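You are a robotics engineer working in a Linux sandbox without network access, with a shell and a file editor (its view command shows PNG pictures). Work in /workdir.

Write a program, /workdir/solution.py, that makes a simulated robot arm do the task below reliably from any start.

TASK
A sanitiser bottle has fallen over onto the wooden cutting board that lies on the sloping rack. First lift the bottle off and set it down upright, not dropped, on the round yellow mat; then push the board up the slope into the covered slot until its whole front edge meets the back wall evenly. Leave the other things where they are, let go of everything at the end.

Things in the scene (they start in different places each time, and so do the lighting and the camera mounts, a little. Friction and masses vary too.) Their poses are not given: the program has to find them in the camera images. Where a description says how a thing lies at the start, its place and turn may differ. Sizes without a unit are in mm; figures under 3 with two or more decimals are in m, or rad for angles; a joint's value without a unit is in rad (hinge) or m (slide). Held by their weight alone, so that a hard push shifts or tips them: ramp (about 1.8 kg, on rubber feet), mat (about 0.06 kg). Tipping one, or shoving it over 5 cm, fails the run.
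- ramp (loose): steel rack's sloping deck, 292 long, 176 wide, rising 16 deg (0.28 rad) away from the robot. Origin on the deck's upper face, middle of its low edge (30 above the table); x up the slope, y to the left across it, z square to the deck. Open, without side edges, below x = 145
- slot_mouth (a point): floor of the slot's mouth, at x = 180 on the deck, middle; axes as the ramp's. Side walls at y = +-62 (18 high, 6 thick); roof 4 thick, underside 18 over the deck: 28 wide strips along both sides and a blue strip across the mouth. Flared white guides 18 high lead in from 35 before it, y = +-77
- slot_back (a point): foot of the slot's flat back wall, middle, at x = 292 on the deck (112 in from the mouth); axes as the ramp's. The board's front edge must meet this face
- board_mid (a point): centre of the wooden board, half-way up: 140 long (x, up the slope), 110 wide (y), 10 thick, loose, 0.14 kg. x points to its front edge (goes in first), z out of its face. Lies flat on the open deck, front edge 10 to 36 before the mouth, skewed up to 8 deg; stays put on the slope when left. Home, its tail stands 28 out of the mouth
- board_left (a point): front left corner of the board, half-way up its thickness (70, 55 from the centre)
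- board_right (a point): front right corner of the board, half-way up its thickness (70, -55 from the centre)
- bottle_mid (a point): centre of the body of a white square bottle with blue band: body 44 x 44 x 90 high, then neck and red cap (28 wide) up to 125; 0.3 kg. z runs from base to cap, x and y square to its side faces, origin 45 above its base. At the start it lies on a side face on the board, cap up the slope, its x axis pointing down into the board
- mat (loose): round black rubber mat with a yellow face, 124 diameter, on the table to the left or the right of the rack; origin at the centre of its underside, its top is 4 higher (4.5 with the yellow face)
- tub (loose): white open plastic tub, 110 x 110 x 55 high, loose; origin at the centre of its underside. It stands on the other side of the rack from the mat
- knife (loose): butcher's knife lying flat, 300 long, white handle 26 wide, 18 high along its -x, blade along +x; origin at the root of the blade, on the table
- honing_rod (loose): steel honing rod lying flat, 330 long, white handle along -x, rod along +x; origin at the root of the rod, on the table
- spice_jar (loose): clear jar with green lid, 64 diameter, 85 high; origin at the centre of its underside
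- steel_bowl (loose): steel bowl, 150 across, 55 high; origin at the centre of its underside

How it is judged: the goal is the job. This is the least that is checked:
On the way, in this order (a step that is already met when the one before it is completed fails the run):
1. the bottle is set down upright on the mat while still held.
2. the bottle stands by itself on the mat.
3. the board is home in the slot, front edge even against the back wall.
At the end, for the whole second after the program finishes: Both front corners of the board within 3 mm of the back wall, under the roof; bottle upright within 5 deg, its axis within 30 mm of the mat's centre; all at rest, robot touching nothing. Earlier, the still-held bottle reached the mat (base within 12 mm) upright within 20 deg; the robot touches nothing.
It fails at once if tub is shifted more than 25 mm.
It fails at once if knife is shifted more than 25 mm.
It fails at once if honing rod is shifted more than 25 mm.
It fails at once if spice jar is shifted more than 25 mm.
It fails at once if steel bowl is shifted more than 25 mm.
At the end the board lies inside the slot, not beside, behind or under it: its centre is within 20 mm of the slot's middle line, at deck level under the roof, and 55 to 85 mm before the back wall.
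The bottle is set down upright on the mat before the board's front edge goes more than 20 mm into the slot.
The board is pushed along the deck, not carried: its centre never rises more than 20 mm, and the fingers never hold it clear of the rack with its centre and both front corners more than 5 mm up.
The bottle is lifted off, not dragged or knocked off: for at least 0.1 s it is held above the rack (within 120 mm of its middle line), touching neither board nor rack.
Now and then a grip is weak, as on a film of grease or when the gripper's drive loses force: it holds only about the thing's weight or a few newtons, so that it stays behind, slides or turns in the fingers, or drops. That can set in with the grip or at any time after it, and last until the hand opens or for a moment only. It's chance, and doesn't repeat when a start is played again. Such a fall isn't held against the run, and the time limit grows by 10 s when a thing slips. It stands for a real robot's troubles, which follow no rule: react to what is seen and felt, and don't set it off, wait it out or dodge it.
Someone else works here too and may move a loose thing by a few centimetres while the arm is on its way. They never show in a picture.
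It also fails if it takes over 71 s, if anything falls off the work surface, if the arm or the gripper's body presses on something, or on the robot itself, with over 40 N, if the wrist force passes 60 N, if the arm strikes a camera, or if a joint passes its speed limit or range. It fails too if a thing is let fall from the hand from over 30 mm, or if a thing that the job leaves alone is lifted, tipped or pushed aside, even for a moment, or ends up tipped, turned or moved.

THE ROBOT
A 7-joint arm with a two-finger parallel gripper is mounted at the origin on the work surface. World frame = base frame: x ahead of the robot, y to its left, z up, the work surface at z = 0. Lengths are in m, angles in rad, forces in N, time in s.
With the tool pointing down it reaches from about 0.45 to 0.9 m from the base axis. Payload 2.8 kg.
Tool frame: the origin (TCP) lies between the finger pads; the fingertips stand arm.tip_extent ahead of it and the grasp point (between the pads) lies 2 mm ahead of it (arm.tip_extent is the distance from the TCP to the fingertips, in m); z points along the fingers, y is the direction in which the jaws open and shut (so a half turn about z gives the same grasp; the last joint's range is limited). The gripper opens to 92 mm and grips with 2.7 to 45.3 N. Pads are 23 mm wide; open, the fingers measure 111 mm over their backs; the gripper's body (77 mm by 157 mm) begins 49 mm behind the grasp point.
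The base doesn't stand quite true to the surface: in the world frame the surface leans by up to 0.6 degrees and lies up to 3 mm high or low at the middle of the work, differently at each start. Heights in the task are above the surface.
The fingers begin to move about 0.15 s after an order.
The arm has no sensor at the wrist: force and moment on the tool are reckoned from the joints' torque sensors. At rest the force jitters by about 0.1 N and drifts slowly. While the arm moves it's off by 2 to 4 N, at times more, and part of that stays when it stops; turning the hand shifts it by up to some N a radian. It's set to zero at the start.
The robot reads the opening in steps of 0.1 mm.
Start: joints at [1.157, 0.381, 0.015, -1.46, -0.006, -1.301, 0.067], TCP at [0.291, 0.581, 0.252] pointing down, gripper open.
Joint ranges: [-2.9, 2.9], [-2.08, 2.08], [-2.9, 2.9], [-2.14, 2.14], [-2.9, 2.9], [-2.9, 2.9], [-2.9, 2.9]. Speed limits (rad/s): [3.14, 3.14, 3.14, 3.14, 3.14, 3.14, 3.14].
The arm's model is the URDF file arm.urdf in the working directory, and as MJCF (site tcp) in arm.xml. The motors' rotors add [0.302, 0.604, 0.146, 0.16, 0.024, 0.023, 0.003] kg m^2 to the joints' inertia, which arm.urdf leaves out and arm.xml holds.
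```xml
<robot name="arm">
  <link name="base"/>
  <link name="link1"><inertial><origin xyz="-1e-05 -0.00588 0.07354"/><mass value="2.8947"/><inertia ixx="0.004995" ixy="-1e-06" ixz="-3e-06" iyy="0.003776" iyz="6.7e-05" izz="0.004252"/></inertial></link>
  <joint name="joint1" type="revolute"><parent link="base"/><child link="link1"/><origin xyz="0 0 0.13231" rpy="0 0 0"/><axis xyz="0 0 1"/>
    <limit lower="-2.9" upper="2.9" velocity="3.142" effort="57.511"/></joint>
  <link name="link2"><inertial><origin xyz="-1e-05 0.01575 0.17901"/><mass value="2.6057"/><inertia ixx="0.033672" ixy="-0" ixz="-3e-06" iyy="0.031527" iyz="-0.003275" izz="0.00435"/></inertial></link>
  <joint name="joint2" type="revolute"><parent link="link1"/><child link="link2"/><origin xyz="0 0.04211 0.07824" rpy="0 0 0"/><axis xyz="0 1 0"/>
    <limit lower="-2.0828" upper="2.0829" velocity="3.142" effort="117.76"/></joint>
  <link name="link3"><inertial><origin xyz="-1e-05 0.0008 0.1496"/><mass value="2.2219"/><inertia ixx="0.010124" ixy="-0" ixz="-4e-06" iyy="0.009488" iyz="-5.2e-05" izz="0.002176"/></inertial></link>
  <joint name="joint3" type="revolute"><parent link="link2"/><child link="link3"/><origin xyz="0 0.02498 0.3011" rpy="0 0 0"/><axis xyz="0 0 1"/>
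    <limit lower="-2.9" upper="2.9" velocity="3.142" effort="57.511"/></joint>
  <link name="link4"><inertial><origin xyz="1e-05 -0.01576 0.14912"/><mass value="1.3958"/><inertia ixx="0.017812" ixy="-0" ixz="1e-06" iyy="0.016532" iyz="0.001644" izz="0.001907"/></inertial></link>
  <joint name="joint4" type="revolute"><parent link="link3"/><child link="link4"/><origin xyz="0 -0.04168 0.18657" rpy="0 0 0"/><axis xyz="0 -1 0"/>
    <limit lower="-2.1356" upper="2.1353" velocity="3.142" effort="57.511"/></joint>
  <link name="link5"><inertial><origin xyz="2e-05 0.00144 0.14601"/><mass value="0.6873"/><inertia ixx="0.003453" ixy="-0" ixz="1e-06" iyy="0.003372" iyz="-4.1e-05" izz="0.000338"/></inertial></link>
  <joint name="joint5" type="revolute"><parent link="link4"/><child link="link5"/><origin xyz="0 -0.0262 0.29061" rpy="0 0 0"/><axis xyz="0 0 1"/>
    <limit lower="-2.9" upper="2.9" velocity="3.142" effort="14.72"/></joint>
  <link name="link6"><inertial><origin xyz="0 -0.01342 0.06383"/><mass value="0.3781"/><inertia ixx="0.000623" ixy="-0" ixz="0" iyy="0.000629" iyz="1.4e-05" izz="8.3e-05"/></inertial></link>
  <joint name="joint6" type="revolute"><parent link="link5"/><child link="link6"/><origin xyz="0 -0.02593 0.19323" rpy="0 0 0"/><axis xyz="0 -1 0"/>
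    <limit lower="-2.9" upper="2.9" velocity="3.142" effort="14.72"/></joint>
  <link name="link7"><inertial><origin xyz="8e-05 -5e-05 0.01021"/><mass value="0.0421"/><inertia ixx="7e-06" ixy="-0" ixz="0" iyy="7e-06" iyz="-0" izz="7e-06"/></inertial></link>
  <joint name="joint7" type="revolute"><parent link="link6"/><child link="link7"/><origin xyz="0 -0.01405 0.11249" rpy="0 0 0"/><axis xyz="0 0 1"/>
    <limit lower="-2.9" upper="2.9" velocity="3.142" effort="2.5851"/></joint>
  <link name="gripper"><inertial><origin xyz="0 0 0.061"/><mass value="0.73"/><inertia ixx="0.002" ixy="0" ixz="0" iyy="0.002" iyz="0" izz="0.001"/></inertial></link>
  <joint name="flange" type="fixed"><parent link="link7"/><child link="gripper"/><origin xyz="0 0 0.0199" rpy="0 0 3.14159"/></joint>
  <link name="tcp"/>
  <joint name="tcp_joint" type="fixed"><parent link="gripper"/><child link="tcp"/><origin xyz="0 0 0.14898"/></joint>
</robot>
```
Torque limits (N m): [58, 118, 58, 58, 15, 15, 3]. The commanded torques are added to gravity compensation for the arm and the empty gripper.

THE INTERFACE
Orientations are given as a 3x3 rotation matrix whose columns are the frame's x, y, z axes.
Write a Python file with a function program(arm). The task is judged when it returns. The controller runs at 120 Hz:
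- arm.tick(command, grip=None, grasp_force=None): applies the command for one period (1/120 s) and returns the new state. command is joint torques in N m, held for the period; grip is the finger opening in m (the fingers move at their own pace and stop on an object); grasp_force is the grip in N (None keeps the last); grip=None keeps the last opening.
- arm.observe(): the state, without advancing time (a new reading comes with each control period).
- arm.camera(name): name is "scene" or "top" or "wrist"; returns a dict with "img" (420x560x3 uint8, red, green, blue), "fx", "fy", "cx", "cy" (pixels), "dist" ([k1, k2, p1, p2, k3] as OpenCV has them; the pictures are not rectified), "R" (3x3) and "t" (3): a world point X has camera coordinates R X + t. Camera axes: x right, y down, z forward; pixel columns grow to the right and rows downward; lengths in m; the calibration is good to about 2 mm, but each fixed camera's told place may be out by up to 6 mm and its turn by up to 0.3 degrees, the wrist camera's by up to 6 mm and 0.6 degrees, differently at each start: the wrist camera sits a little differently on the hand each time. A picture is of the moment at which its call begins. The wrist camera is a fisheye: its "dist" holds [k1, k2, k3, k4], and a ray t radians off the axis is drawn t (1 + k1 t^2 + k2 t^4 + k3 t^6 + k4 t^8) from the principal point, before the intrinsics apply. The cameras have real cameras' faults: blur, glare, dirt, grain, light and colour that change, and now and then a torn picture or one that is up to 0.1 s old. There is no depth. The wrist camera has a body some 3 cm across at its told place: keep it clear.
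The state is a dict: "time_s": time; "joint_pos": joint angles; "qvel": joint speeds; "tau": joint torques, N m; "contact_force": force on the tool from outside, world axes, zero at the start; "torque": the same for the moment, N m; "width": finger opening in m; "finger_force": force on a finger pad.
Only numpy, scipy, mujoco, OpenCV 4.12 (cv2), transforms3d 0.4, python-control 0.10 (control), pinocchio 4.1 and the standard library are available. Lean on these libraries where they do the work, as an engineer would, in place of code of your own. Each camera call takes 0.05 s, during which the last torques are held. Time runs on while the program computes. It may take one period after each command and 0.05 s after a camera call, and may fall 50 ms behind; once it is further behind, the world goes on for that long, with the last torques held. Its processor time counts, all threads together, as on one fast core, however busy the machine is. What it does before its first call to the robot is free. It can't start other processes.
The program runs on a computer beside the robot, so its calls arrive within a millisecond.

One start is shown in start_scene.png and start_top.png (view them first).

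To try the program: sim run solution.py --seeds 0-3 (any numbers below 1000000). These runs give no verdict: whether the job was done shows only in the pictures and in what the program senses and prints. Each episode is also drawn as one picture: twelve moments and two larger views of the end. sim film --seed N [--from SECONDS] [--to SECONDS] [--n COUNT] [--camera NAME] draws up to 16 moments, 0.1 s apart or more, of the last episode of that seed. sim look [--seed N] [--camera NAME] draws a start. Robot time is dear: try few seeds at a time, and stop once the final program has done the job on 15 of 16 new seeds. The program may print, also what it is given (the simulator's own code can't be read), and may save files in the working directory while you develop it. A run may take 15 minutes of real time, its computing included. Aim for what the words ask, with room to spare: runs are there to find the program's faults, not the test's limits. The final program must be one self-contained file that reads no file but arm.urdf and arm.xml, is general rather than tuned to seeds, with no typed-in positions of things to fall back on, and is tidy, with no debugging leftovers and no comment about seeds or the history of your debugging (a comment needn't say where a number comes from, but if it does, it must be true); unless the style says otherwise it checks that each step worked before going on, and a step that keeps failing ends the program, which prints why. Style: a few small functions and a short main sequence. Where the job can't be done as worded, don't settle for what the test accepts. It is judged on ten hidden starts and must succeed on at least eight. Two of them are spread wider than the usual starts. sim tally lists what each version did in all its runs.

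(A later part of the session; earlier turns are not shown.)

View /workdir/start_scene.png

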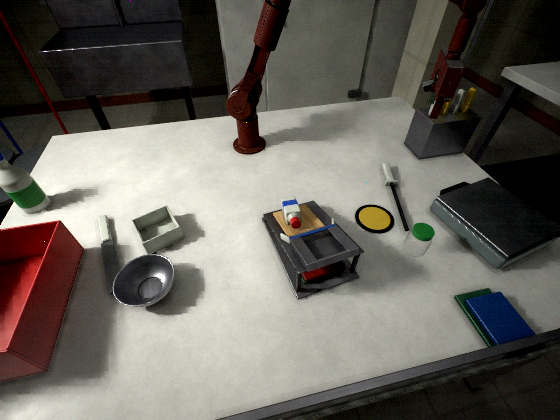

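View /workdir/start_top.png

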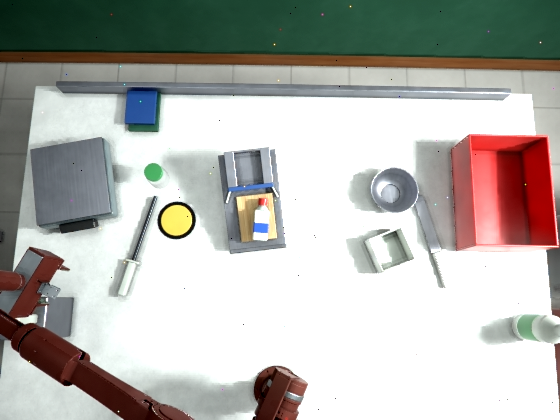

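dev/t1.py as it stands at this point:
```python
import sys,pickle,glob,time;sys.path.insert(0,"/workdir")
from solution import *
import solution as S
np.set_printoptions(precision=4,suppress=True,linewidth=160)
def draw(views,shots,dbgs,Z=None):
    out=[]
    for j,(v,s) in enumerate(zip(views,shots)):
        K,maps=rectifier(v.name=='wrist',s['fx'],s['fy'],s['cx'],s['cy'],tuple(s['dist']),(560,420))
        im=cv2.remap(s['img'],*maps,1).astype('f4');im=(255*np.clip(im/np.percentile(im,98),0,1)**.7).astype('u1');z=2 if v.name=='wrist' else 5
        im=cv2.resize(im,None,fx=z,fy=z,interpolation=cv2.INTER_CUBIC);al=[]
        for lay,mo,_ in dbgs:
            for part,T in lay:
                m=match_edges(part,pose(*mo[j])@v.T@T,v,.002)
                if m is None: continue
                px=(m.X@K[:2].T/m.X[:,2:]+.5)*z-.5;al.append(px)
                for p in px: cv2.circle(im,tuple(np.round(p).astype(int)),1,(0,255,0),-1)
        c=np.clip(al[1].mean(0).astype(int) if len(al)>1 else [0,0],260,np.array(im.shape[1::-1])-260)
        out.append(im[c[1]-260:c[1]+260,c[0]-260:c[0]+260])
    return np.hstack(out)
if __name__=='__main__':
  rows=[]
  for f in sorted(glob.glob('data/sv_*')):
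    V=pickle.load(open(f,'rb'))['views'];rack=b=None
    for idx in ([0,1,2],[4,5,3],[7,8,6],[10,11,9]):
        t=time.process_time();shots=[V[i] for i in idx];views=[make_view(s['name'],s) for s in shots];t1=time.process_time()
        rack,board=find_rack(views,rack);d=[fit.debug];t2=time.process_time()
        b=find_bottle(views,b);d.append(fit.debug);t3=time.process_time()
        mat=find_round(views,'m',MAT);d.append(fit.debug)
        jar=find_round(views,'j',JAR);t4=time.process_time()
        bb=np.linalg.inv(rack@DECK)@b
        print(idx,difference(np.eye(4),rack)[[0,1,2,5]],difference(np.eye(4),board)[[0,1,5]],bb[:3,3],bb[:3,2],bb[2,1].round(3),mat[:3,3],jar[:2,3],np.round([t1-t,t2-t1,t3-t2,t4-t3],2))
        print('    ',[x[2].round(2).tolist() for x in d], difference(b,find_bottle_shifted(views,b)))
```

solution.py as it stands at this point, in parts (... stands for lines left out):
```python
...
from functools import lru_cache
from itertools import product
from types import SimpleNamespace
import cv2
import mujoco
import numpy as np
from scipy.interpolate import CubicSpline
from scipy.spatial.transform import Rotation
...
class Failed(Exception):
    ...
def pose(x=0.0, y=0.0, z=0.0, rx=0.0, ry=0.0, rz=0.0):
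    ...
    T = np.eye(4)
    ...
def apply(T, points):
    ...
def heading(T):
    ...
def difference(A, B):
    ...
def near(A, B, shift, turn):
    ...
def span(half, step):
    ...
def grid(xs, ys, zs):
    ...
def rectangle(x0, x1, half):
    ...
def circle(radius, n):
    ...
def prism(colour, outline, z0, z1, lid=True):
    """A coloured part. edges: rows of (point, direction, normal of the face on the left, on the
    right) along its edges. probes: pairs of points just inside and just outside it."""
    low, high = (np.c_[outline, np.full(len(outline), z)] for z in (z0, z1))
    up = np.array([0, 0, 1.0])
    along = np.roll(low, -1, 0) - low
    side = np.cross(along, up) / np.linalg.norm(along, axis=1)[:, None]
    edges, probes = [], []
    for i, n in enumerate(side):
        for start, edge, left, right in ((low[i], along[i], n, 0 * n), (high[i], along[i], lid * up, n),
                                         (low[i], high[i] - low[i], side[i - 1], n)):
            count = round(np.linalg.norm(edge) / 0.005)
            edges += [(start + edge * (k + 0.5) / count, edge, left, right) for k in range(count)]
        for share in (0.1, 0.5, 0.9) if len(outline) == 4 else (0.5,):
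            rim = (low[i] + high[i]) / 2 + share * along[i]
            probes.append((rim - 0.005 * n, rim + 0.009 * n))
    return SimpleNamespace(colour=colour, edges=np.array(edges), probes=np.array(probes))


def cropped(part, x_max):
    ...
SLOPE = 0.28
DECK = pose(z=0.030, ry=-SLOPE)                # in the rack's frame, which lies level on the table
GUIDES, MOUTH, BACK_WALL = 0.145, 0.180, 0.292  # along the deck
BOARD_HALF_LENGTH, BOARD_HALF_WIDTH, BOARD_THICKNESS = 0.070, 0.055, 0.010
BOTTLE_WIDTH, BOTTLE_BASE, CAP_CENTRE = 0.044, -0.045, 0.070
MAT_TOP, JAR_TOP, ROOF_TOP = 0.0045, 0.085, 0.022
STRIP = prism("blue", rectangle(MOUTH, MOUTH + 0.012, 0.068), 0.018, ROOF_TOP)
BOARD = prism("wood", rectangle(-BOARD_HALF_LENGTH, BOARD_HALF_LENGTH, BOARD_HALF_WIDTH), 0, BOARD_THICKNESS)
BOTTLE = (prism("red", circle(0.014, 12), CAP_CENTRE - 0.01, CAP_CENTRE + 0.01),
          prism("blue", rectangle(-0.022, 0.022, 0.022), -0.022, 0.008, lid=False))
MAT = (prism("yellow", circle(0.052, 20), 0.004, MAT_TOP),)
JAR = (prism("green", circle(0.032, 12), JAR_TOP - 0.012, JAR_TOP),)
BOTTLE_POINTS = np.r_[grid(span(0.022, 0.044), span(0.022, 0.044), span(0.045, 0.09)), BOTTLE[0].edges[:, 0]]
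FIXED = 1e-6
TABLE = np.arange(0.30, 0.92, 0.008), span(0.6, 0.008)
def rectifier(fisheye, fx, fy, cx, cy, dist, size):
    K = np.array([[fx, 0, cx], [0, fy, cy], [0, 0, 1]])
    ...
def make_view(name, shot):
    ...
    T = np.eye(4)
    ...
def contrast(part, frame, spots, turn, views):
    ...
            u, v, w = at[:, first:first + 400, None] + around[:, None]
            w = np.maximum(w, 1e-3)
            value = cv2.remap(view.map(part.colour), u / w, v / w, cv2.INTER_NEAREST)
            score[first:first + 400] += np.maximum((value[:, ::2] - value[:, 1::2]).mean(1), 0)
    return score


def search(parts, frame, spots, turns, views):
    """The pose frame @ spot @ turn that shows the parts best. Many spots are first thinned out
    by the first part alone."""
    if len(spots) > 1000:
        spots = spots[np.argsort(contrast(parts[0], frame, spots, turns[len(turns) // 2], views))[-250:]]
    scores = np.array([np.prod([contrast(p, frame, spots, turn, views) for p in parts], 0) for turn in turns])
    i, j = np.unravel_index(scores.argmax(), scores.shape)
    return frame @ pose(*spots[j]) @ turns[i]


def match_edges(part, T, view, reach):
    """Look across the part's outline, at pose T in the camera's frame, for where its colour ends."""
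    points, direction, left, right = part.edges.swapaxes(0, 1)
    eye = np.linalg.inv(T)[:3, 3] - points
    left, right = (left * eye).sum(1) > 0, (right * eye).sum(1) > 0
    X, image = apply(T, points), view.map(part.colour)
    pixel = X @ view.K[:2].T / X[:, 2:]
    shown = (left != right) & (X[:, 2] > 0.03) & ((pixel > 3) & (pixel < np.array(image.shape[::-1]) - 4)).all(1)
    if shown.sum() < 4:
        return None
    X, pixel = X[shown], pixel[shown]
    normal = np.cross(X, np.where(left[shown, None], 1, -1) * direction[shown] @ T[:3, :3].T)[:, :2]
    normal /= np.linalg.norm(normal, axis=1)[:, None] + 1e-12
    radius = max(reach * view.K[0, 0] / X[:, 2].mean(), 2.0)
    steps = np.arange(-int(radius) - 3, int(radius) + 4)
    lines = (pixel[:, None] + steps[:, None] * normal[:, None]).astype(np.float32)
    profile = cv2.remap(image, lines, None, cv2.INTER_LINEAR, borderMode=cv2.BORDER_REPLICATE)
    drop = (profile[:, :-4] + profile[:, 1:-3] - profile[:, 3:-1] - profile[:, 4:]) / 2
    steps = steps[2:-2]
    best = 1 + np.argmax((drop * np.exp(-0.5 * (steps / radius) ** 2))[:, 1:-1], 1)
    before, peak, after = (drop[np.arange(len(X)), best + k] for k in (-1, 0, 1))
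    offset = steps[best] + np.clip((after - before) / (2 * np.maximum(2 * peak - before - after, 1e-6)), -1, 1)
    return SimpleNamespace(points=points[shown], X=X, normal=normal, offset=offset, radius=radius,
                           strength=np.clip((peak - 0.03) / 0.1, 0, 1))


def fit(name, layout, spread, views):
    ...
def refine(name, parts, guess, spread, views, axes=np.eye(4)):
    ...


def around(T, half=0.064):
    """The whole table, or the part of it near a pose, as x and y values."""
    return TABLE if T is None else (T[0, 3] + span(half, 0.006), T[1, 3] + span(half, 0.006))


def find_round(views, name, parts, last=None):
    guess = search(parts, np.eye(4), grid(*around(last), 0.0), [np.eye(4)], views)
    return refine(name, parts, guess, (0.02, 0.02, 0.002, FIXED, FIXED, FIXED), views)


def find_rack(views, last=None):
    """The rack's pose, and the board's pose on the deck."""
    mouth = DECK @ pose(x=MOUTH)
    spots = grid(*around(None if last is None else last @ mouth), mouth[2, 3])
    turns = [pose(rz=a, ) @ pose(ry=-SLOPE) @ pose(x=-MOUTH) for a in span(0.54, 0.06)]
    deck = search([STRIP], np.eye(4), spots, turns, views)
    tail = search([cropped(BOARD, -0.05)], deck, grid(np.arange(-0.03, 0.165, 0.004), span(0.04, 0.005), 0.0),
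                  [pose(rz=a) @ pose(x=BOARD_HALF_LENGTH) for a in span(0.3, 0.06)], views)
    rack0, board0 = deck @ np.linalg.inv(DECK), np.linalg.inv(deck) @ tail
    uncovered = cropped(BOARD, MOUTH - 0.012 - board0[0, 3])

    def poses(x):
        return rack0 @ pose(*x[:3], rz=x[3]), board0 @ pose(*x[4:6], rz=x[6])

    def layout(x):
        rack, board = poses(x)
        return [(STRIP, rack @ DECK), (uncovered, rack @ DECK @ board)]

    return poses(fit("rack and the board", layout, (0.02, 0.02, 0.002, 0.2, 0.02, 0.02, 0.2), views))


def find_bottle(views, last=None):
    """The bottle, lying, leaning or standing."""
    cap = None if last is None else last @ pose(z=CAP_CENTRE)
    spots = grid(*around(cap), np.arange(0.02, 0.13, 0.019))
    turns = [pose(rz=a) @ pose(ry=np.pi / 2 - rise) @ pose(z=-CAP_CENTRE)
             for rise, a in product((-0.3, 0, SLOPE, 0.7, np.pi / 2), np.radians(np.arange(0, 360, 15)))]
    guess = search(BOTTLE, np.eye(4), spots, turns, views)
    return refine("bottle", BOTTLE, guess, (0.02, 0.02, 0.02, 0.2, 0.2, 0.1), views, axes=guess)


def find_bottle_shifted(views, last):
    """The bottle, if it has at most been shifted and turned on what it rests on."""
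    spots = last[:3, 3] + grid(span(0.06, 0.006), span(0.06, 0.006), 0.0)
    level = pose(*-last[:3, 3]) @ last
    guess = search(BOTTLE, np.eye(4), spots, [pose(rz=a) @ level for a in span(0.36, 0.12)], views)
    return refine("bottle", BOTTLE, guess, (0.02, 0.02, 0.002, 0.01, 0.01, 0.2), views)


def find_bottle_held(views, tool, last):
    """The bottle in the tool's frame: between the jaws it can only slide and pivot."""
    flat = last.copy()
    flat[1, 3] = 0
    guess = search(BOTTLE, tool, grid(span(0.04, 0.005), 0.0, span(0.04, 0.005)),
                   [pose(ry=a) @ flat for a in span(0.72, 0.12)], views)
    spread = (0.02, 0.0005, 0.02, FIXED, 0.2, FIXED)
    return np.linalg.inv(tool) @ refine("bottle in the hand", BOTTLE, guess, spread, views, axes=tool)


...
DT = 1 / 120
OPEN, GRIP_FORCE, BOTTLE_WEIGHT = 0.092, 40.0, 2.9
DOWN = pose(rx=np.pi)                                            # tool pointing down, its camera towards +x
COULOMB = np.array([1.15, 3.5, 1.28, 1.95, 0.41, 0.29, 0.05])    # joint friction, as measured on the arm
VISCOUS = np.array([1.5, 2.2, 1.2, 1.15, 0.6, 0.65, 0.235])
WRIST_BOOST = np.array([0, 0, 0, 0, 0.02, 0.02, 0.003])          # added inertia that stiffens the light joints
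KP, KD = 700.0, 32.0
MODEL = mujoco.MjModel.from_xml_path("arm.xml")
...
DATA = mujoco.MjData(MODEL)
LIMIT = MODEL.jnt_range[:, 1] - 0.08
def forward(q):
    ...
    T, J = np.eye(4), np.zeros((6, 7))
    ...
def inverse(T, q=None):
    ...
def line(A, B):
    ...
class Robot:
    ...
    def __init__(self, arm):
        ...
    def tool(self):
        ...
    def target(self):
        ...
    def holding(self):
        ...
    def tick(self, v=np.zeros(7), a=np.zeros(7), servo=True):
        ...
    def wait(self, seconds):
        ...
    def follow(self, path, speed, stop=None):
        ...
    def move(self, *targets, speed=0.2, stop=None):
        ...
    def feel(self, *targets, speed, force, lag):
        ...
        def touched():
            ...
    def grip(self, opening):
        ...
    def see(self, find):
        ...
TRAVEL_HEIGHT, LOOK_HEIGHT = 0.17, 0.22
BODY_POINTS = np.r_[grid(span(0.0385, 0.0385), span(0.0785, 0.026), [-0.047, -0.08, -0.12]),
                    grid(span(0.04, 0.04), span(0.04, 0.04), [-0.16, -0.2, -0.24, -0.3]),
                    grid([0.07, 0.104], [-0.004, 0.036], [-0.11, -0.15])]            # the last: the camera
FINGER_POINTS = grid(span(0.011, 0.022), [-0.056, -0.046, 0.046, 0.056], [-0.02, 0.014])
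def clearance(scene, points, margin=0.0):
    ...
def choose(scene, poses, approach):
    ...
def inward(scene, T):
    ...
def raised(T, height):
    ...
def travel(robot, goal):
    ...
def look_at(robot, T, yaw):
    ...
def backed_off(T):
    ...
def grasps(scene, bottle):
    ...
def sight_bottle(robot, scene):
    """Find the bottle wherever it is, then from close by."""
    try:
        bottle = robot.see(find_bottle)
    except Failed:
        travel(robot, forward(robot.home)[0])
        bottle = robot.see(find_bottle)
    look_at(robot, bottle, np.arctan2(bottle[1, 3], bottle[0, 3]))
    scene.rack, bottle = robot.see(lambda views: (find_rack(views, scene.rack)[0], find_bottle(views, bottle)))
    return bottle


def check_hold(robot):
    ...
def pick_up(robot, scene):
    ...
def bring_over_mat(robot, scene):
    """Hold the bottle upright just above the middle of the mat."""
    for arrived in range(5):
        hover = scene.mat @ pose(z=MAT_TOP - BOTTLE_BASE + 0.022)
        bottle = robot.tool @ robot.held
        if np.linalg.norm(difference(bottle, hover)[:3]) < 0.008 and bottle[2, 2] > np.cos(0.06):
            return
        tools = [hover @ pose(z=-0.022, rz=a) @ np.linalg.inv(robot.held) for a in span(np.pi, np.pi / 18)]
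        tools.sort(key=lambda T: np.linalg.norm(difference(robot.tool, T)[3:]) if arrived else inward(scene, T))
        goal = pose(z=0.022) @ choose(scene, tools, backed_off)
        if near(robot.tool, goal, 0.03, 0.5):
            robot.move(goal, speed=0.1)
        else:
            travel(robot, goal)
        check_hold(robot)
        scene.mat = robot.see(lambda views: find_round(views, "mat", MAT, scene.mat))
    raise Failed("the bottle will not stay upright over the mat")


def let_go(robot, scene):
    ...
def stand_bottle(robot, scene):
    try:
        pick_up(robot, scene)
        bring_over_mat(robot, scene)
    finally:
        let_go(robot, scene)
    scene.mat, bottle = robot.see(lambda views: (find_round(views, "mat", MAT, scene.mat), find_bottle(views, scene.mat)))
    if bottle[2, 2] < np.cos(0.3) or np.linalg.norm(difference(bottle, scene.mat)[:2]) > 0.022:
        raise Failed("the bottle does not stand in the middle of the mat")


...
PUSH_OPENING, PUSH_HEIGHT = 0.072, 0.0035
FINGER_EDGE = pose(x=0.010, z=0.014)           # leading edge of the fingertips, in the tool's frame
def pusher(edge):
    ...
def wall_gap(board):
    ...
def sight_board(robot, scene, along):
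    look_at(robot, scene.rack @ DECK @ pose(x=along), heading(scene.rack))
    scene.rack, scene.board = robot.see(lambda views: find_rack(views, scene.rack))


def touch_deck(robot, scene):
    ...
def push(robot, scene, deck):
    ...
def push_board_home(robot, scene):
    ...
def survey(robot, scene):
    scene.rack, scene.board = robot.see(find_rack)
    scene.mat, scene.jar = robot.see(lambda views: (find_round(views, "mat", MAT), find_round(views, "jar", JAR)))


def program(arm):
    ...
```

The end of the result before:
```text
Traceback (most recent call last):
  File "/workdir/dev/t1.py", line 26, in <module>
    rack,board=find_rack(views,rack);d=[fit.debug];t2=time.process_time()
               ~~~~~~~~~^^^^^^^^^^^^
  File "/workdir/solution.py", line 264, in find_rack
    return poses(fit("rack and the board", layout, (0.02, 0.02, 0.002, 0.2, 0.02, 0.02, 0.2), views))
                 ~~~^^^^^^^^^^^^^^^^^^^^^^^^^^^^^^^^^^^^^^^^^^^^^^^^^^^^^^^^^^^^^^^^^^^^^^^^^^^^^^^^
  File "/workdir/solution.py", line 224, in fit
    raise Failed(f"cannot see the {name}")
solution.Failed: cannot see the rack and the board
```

```bash
cd /workdir; cat > dev/t3.py <<'E'
from t1 import *
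V=pickle.load(open('data/sv_1.2157.pkl','rb'))['views'];shots=V[:3];views=[make_view(s['name'],s) for s in shots]
try: find_rack(views)
except Failed: pass
print([T[:3,3] for p,T in fit.debug[0]],fit.debug[1:])
cv2.imwrite('pics/w.png',np.vstack([np.hstack([v.map(c) for v in views]) for c in ('blue','wood','red')])*300)
E
python dev/t3.py
```

View /workdir/pics/w.png

```text
[array([0.6952, 0.4271, 0.03  ]), array([0.7581, 0.4821, 0.048 ])] (array([[-0.    , -0.    , -0.    ,  0.    , -0.    , -0.    ],
       [ 0.0001, -0.    , -0.    ,  0.    ,  0.    , -0.    ],
       [ 0.    ,  0.    ,  0.    ,  0.    ,  0.    ,  0.    ]]), array([[0.05, 0.35, 0.  ],
       [0.  , 0.  , 0.  ]]))
[ WARN:0@1.136] global loadsave.cpp:1063 imwrite_ Unsupported depth image for selected encoder is fallbacked to CV_8U.
```

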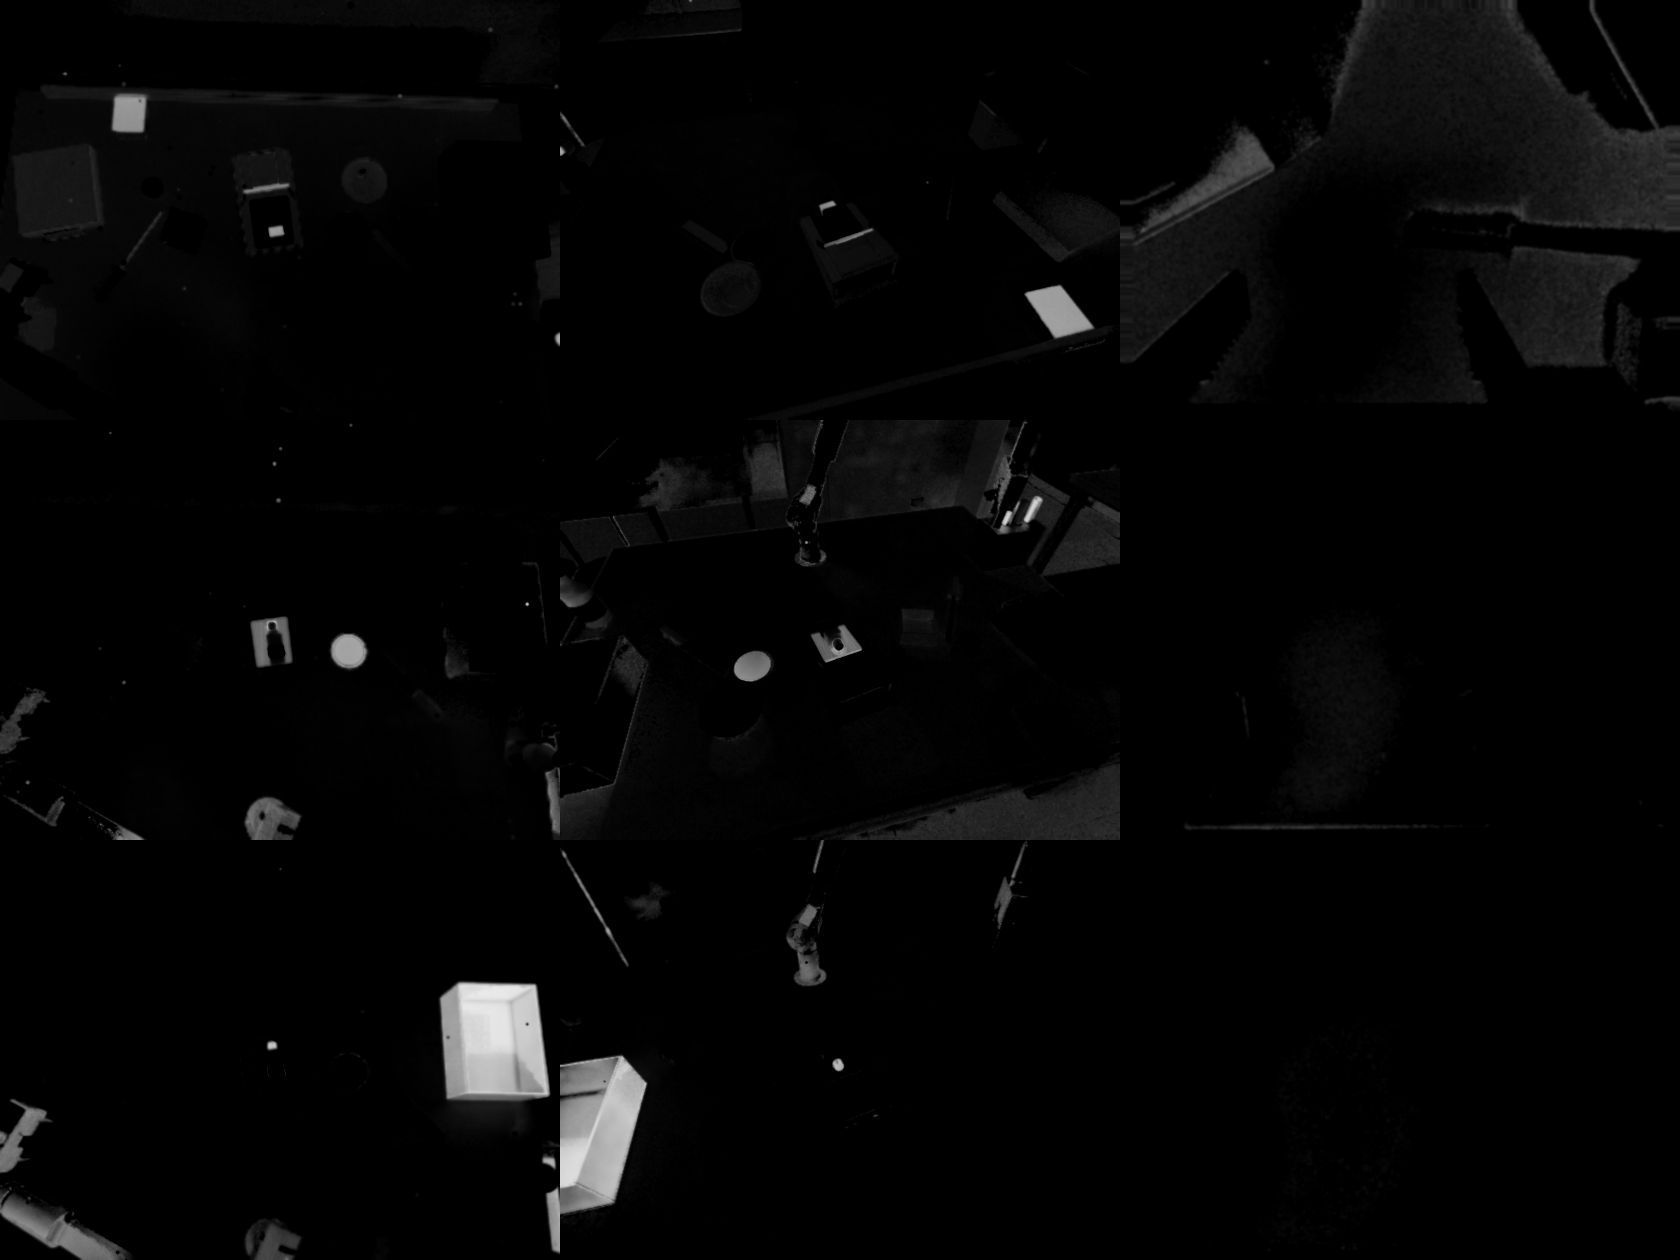

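```bash
cd /workdir; python - <<'E'
s=open('solution.py').read()
s=s.replace('''        for share in (0.1, 0.5, 0.9) if len(outline) == 4 else (0.5,):
''','''        inset = 0.005 / np.linalg.norm(along[i])
        for share in (inset, 0.5, 1 - inset) if len(outline) == 4 else (0.5,):
''')
s=s.replace('''    mouth = DECK @ pose(x=MOUTH)
    spots = grid(*around(None if last is None else last @ mouth), mouth[2, 3])
    turns = [pose(rz=a, ) @''','''    mouth = DECK @ pose(x=MOUTH)
    spots = grid(*around(None if last is None else last @ mouth), mouth[2, 3])
    spots = spots[np.abs(spots[:, 1]) < 0.3]       # there is room for the mat and the tub either side
    turns = [pose(rz=a) @''')
open('solution.py','w').write(s)
E
python dev/t1.py
```

```text
[0, 1, 2] [ 0.4527 -0.0111 -0.0012  0.1808] [ 0.0821 -0.001  -0.0248] [ 0.0572 -0.0071  0.0227] [ 0.9999  0.0008 -0.0118] -0.03 [ 0.5166 -0.2458 -0.0009] [0.6247 0.3615] [0.38 0.3  0.38 0.09]
     [[[1.0, 0.98, 0.0], [0.93, 0.88, 0.0]], [[1.0, 1.0, 0.0], [0.81, 0.71, 0.0]], [[0.8, 1.0, 0.0]]] [-0.      0.     -0.0001 -0.0003 -0.0006 -0.0006]
Traceback (most recent call last):
  File "/workdir/dev/t1.py", line 29, in <module>
    jar=find_round(views,'j',JAR);t4=time.process_time()
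  File "/workdir/solution.py", line 244, in find_round
    return refine(name, parts, guess, (0.02, 0.02, 0.002, FIXED, FIXED, FIXED), views)
  File "/workdir/solution.py", line 234, in refine
    return centre @ pose(*fit(name, lambda x: [(p, centre @ pose(*x) @ local) for p in parts], spread, views)) @ local
                          ~~~^^^^^^^^^^^^^^^^^^^^^^^^^^^^^^^^^^^^^^^^^^^^^^^^^^^^^^^^^^^^^^^^^^^^^^^^^^^^^^^^
  File "/workdir/solution.py", line 225, in fit
    raise Failed(f"cannot see the {name}")
solution.Failed: cannot see the j
```

```bash
cd /workdir; sed -i "s/        jar=find_round(views,'j',JAR);t4=time.process_time()/        try: jar=find_round(views,'j',JAR)\n        except Failed: print('jar',fit.debug[0][0][1][:3,3],fit.debug[2])\n        t4=time.process_time()/" dev/t1.py; python dev/t1.py
```

```text
[0, 1, 2] [ 0.4527 -0.0111 -0.0012  0.1808] [ 0.0821 -0.001  -0.0248] [ 0.0572 -0.0071  0.0227] [ 0.9999  0.0008 -0.0118] -0.03 [ 0.5166 -0.2458 -0.0009] [0.6247 0.3615] [0.19 0.11 0.25 0.06]
     [[[1.0, 0.98, 0.0], [0.93, 0.88, 0.0]], [[1.0, 1.0, 0.0], [0.81, 0.71, 0.0]], [[0.8, 1.0, 0.0]]] [-0.      0.     -0.0001 -0.0003 -0.0006 -0.0006]
jar [ 0.6248  0.3616 -0.0009] [[0.25 0.2  0.  ]]
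[4, 5, 3] [ 0.4511 -0.011  -0.0009  0.1826] [ 0.081  -0.0002 -0.0211] [ 0.0469 -0.0047  0.0166] [ 0.9996 -0.002  -0.027 ] -0.009 [ 0.5155 -0.2459 -0.0013] [0.6247 0.3615] [0.12 0.06 0.12 0.08]
     [[[0.0, 0.98, 0.98], [0.56, 0.85, 0.58]], [[0.03, 1.0, 0.55], [0.06, 0.7, 0.67]], [[0.68, 1.0, 0.92]]] [ 0.0006  0.0001  0.0002  0.0002 -0.0006 -0.0015]
Traceback (most recent call last):
  File "/workdir/dev/t1.py", line 26, in <module>
    rack,board=find_rack(views,rack);d=[fit.debug];t2=time.process_time()
               ~~~~~~~~~^^^^^^^^^^^^
  File "/workdir/solution.py", line 266, in find_rack
    return poses(fit("rack and the board", layout, (0.02, 0.02, 0.002, 0.2, 0.02, 0.02, 0.2), views))
                 ~~~^^^^^^^^^^^^^^^^^^^^^^^^^^^^^^^^^^^^^^^^^^^^^^^^^^^^^^^^^^^^^^^^^^^^^^^^^^^^^^^^
  File "/workdir/solution.py", line 225, in fit
    raise Failed(f"cannot see the {name}")
solution.Failed: cannot see the rack and the board
```

```bash
cd /workdir; python - <<'E'
s=open('solution.py').read()
a=s.index('def search(');b=s.index('def match_edges')
s=s[:a]+'''def search(parts, frame, spots, turns, views):
    """The pose frame @ spot @ turn that shows the parts best, and its score. Many spots are first
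    thinned out by the first part alone."""
    if len(spots) > 800:
        spots = spots[np.argsort(contrast(parts[0], frame, spots, turns[len(turns) // 2], views))[-250:]]
    scores = np.array([np.prod([contrast(p, frame, spots, turn, views) for p in parts], 0) for turn in turns])
    i, j = np.unravel_index(scores.argmax(), scores.shape)
    return frame @ pose(*spots[j]) @ turns[i], scores[i, j]


'''+s[b:]
a=s.index('def find_round(');b=s.index('def find_rack')
s=s[:a]+'''def find_jar(views):
    return search(JAR, np.eye(4), grid(*TABLE, 0.0), [np.eye(4)], views)[0]


def find_mat(views, last=None):
    guess, _ = search(MAT, np.eye(4), grid(*around(last), 0.0), [np.eye(4)], views)
    return refine("mat", MAT, guess, (0.02, 0.02, 0.002, FIXED, FIXED, FIXED), views)


'''+s[b:]
a=s.index('def find_bottle(');b=s.index('def find_bottle_shifted')
s=s[:a]+'''def find_bottle(views, rack, last=None):
    """The bottle: lying on the board, lying or standing on the table, or, if none of these fits
    nearly as well, propped against something."""
    def option(frame, xy, cap_heights, rises, slack=1, doubt=1.0):
        turns = [pose(rz=a) @ pose(ry=np.pi / 2 - rise) @ pose(z=-CAP_CENTRE)
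                 for rise, a in product(rises, np.radians(np.arange(0, 360, 15)))]
        guess, score = search(BOTTLE, frame, grid(*xy, cap_heights), turns, views)
        return score / doubt, guess, (0.02, 0.02, 0.001 * slack, 0.02 * slack, 0.02 * slack, 0.2), frame

    table = around(None if last is None else last @ pose(z=CAP_CENTRE))
    deck = 0.11 + span(0.15, 0.006), span(0.12, 0.006)
    _, guess, spread, frame = max(option(rack @ DECK, deck, BOARD_THICKNESS + BOTTLE_WIDTH / 2, [0]),
                                  option(np.eye(4), table, BOTTLE_WIDTH / 2, [0], slack=2),
                                  option(np.eye(4), table, MAT_TOP / 2 + CAP_CENTRE - BOTTLE_BASE, [np.pi / 2], slack=2),
                                  option(np.eye(4), table, [0.025, 0.05, 0.075], [-0.35, 0.5], slack=10, doubt=1.5),
                                  key=lambda found: found[0])
    return refine("bottle", BOTTLE, guess, spread, views, axes=frame)


'''+s[b:]
s=s.replace("deck = search(","deck, _ = search(").replace('''    tail = search([cropped(BOARD, -0.05)], deck, grid(np.arange(-0.03, 0.165, 0.004), span(0.04, 0.005), 0.0),
                  [''','''    tail, _ = search([cropped(BOARD, -0.05)], deck, grid(np.arange(-0.02, 0.162, 0.004), span(0.04, 0.005), 0.0),
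                     [''').replace("guess = search(","guess, _ = search(").replace('''0.005)),
                   [pose(ry=a)''','''0.005)),
                      [pose(ry=a)''')
s=s.replace("robot.see(find_bottle)","robot.see(lambda views: find_bottle(views, scene.rack))")
s=s.replace('''    scene.rack, bottle = robot.see(lambda views: (find_rack(views, scene.rack)[0], find_bottle(views, bottle)))
    return bottle
''','''    scene.rack, scene.board = robot.see(lambda views: find_rack(views, scene.rack))
    return robot.see(lambda views: find_bottle(views, scene.rack, bottle))
''')
s=s.replace('find_round(views, "mat", MAT, scene.mat)','find_mat(views, scene.mat)').replace('find_round(views, "mat", MAT), find_round(views, "jar", JAR)','find_mat(views), find_jar(views)').replace("find_bottle(views, scene.mat)","find_bottle(views, scene.rack, scene.mat)")
open('solution.py','w').write(s)
s=open('dev/t1.py').read()
s=s.replace("find_bottle(views,b)","find_bottle(views,rack,b)").replace("find_round(views,'m',MAT)","find_mat(views)").replace("find_round(views,'j',JAR)","find_jar(views)")
s=s.replace("        rack,board=find_rack(views,rack);d","""        try: rack,board=find_rack(views,rack)
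        except Failed: print('FAIL',[T[:3,3] for p,T in fit.debug[0]],fit.debug[1:]);cv2.imwrite('pics/w.png',draw(views,shots,[fit.debug])[...,::-1])
        d""")
open('dev/t1.py','w').write(s)
E
python dev/t1.py
```

```text
[0, 1, 2] [ 0.4521 -0.011  -0.0011  0.1808] [0.1959 0.0001 0.0395] [ 0.0625 -0.008   0.0316] [ 1.     -0.0033 -0.0025] -0.005 [ 0.5166 -0.2458 -0.0009] [0.628 0.36 ] [0.1  0.08 0.22 0.1 ]
     [[[1.0, 0.98, 0.0], [0.36, 0.47, 0.0]], [[0.9, 1.0, 0.0], [0.81, 0.68, 0.0]], [[0.8, 1.0, 0.0]]] [ 0.0007  0.0001 -0.0012 -0.0014 -0.     -0.0007]
[4, 5, 3] [ 0.4507 -0.0111 -0.0009  0.1831] [ 0.0809 -0.0002 -0.0269] [ 0.0635 -0.0072  0.0317] [ 0.9999 -0.0105  0.0007] 0.003 [ 0.5155 -0.2459 -0.0013] [0.628 0.36 ] [0.37 0.07 0.15 0.05]
     [[[0.0, 1.0, 0.98], [0.61, 0.89, 0.74]], [[0.0, 1.0, 0.64], [0.28, 0.69, 0.66]], [[0.68, 1.0, 0.92]]] [ 0.0003  0.0001 -0.0009  0.0007 -0.      0.0004]
FAIL [array([ 0.4494, -0.0112,  0.0295]), array([0.6438, 0.0206, 0.0862])] (array([[-0.0024,  0.0007,  0.0001, -0.0006, -0.002 , -0.0002],
       [-0.0003,  0.0045, -0.0003, -0.0023, -0.0002, -0.0001],
       [-0.0021,  0.0026, -0.0013, -0.0031, -0.0015,  0.001 ]]), array([[0.8278, 0.9833, 0.9   ],
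       [0.2504, 0.2778, 0.2778]]))
[7, 8, 6] [ 0.4507 -0.0111 -0.0009  0.1831] [ 0.0809 -0.0002 -0.0269] [ 0.0616 -0.0094  0.0318] [ 1.     -0.0095  0.0014] -0.004 [ 0.5151 -0.2474 -0.0004] [0.628 0.36 ] [0.02 0.65 0.21 0.07]
     [[[0.83, 0.98, 0.9], [0.25, 0.28, 0.28]], [[0.9, 1.0, 0.6], [0.8, 0.67, 0.56]], [[0.72, 1.0, 0.68]]] [ 0.0003  0.0001 -0.0007 -0.0009 -0.0004  0.0001]
[10, 11, 9] [ 0.4507 -0.0106 -0.0008  0.1825] [ 0.0809 -0.0006 -0.024 ] [ 0.0633 -0.0075  0.0318] [ 1.     -0.0064  0.0003] -0.0 [ 0.5153 -0.2459 -0.0013] [0.628 0.36 ] [0.02 0.09 0.21 0.07]
     [[[0.41, 0.98, 0.45], [0.76, 0.9, 0.62]], [[0.06, 1.0, 0.66], [0.21, 0.48, 0.6]], [[0.65, 0.98, 0.7]]] [ 0.0002  0.0001 -0.0006 -0.0001 -0.0002 -0.0002]
[0, 1, 2] [ 0.4675 -0.0159  0.0007  0.1095] [0.1979 0.0252 0.23  ] [ 0.073  -0.0051  0.0321] [ 0.998  -0.0626  0.0052] 0.001 [0.4526 0.3017 0.0006] [0.644 0.36 ] [0.02 0.07 0.22 0.07]
     [[[1.0, 1.0, 0.0], [0.27, 0.35, 0.0]], [[0.85, 1.0, 0.0], [0.64, 0.69, 0.0]], [[0.58, 1.0, 1.0]]] [-0.0002  0.      0.0003  0.0002 -0.001  -0.0002]
[4, 5, 3] [ 0.4658 -0.0192  0.0001  0.1135] [0.0912 0.0057 0.1117] [ 0.0751 -0.0041  0.032 ] [ 0.9977 -0.0667  0.0085] 0.001 [0.452  0.3003 0.0005] [0.644 0.36 ] [0.02 0.08 0.19 0.05]
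     [[[0.0, 1.0, 0.98], [0.22, 0.7, 0.86]], [[0.16, 1.0, 0.92], [0.67, 0.73, 0.99]], [[0.37, 1.0, 0.94]]] [ 0.0001  0.      0.0001  0.0005 -0.0018 -0.0001]
[7, 8, 6] [ 0.4686 -0.018   0.0004  0.116 ] [0.1958 0.0256 0.2282] [ 0.0726 -0.004   0.0321] [ 0.9974 -0.0713  0.0051] 0.001 [0.4511 0.3021 0.0005] [0.644 0.36 ] [0.02 0.08 0.23 0.07]
     [[[0.9, 1.0, 0.4], [0.19, 0.37, 0.19]], [[0.83, 1.0, 0.43], [0.66, 0.72, 0.54]], [[0.33, 1.0, 1.0]]] [ 0.      0.0001  0.0003  0.0004 -0.001  -0.0001]
[10, 11, 9] [ 0.4682 -0.019   0.0008  0.1145] [0.1589 0.0131 0.1127] [ 0.0721 -0.0054  0.032 ] [ 0.9979 -0.0639  0.0053] -0.001 [0.4524 0.2999 0.0005] [0.644 0.36 ] [0.02 0.08 0.2  0.06]
     [[[0.38, 0.98, 0.9], [0.15, 0.59, 0.52]], [[0.15, 1.0, 0.95], [0.21, 0.61, 0.96]], [[0.5, 1.0, 0.95]]] [ 0.0001 -0.0002  0.     -0.0001 -0.0011 -0.0004]
[0, 1, 2] [ 0.427   0.0427 -0.0008  0.1138] [ 0.0978 -0.0042 -0.0234] [ 0.0738 -0.0075  0.0318] [ 0.9935 -0.1142  0.0004] -0.004 [ 0.4192  0.2466 -0.0008] [0.628 0.36 ] [0.02 0.07 0.25 0.06]
     [[[0.99, 1.0, 0.0], [0.78, 0.81, 0.0]], [[0.85, 1.0, 0.0], [0.81, 0.6, 0.0]], [[1.0, 1.0, 0.46]]] [ 0.0004  0.0002 -0.0008 -0.0009 -0.0003 -0.0016]
[4, 5, 3] [ 0.4244  0.0454 -0.0007  0.1075] [ 0.0981 -0.0039 -0.0218] [ 0.0685 -0.0042  0.033 ] [ 0.9816 -0.1133 -0.1536] 0.005 [ 0.4203  0.248  -0.0005] [0.628 0.36 ] [0.02 0.08 0.21 0.05]
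     [[[0.58, 0.98, 0.98], [0.53, 0.81, 0.81]], [[0.47, 1.0, 0.9], [0.1, 0.11, 0.44]], [[1.0, 1.0, 0.68]]] [-0.0004 -0.0003 -0.001  -0.0007 -0.0039  0.006 ]
[7, 8, 6] [ 0.424   0.0441 -0.0006  0.1093] [ 0.2189 -0.0103 -0.0939] [ 0.074  -0.0072  0.0317] [ 0.9924 -0.123   0.0008] -0.002 [ 0.4195  0.2478 -0.0004] [0.628 0.36 ] [0.01 0.06 0.17 0.05]
     [[[0.57, 0.98, 0.98], [0.33, 0.09, 0.32]], [[0.95, 1.0, 1.0], [0.28, 0.59, 0.45]], [[1.0, 1.0, 0.93]]] [ 0.0003 -0.     -0.0009 -0.0005 -0.0002 -0.0002]
[10, 11, 9] [ 0.4252  0.0449 -0.0005  0.1132] [ 0.1932 -0.0042  0.0045] [ 0.0747 -0.0067  0.0318] [ 0.9924 -0.1227  0.0056] -0.006 [ 0.4207  0.2477 -0.0006] [0.628 0.36 ] [0.02 0.09 0.18 0.05]
     [[[0.5, 0.98, 0.79], [0.37, 0.27, 0.34]], [[0.18, 1.0, 1.0], [0.63, 0.31, 0.58]], [[1.0, 1.0, 0.67]]] [ 0.0003  0.0003 -0.0006 -0.0017 -0.0014 -0.0028]
```

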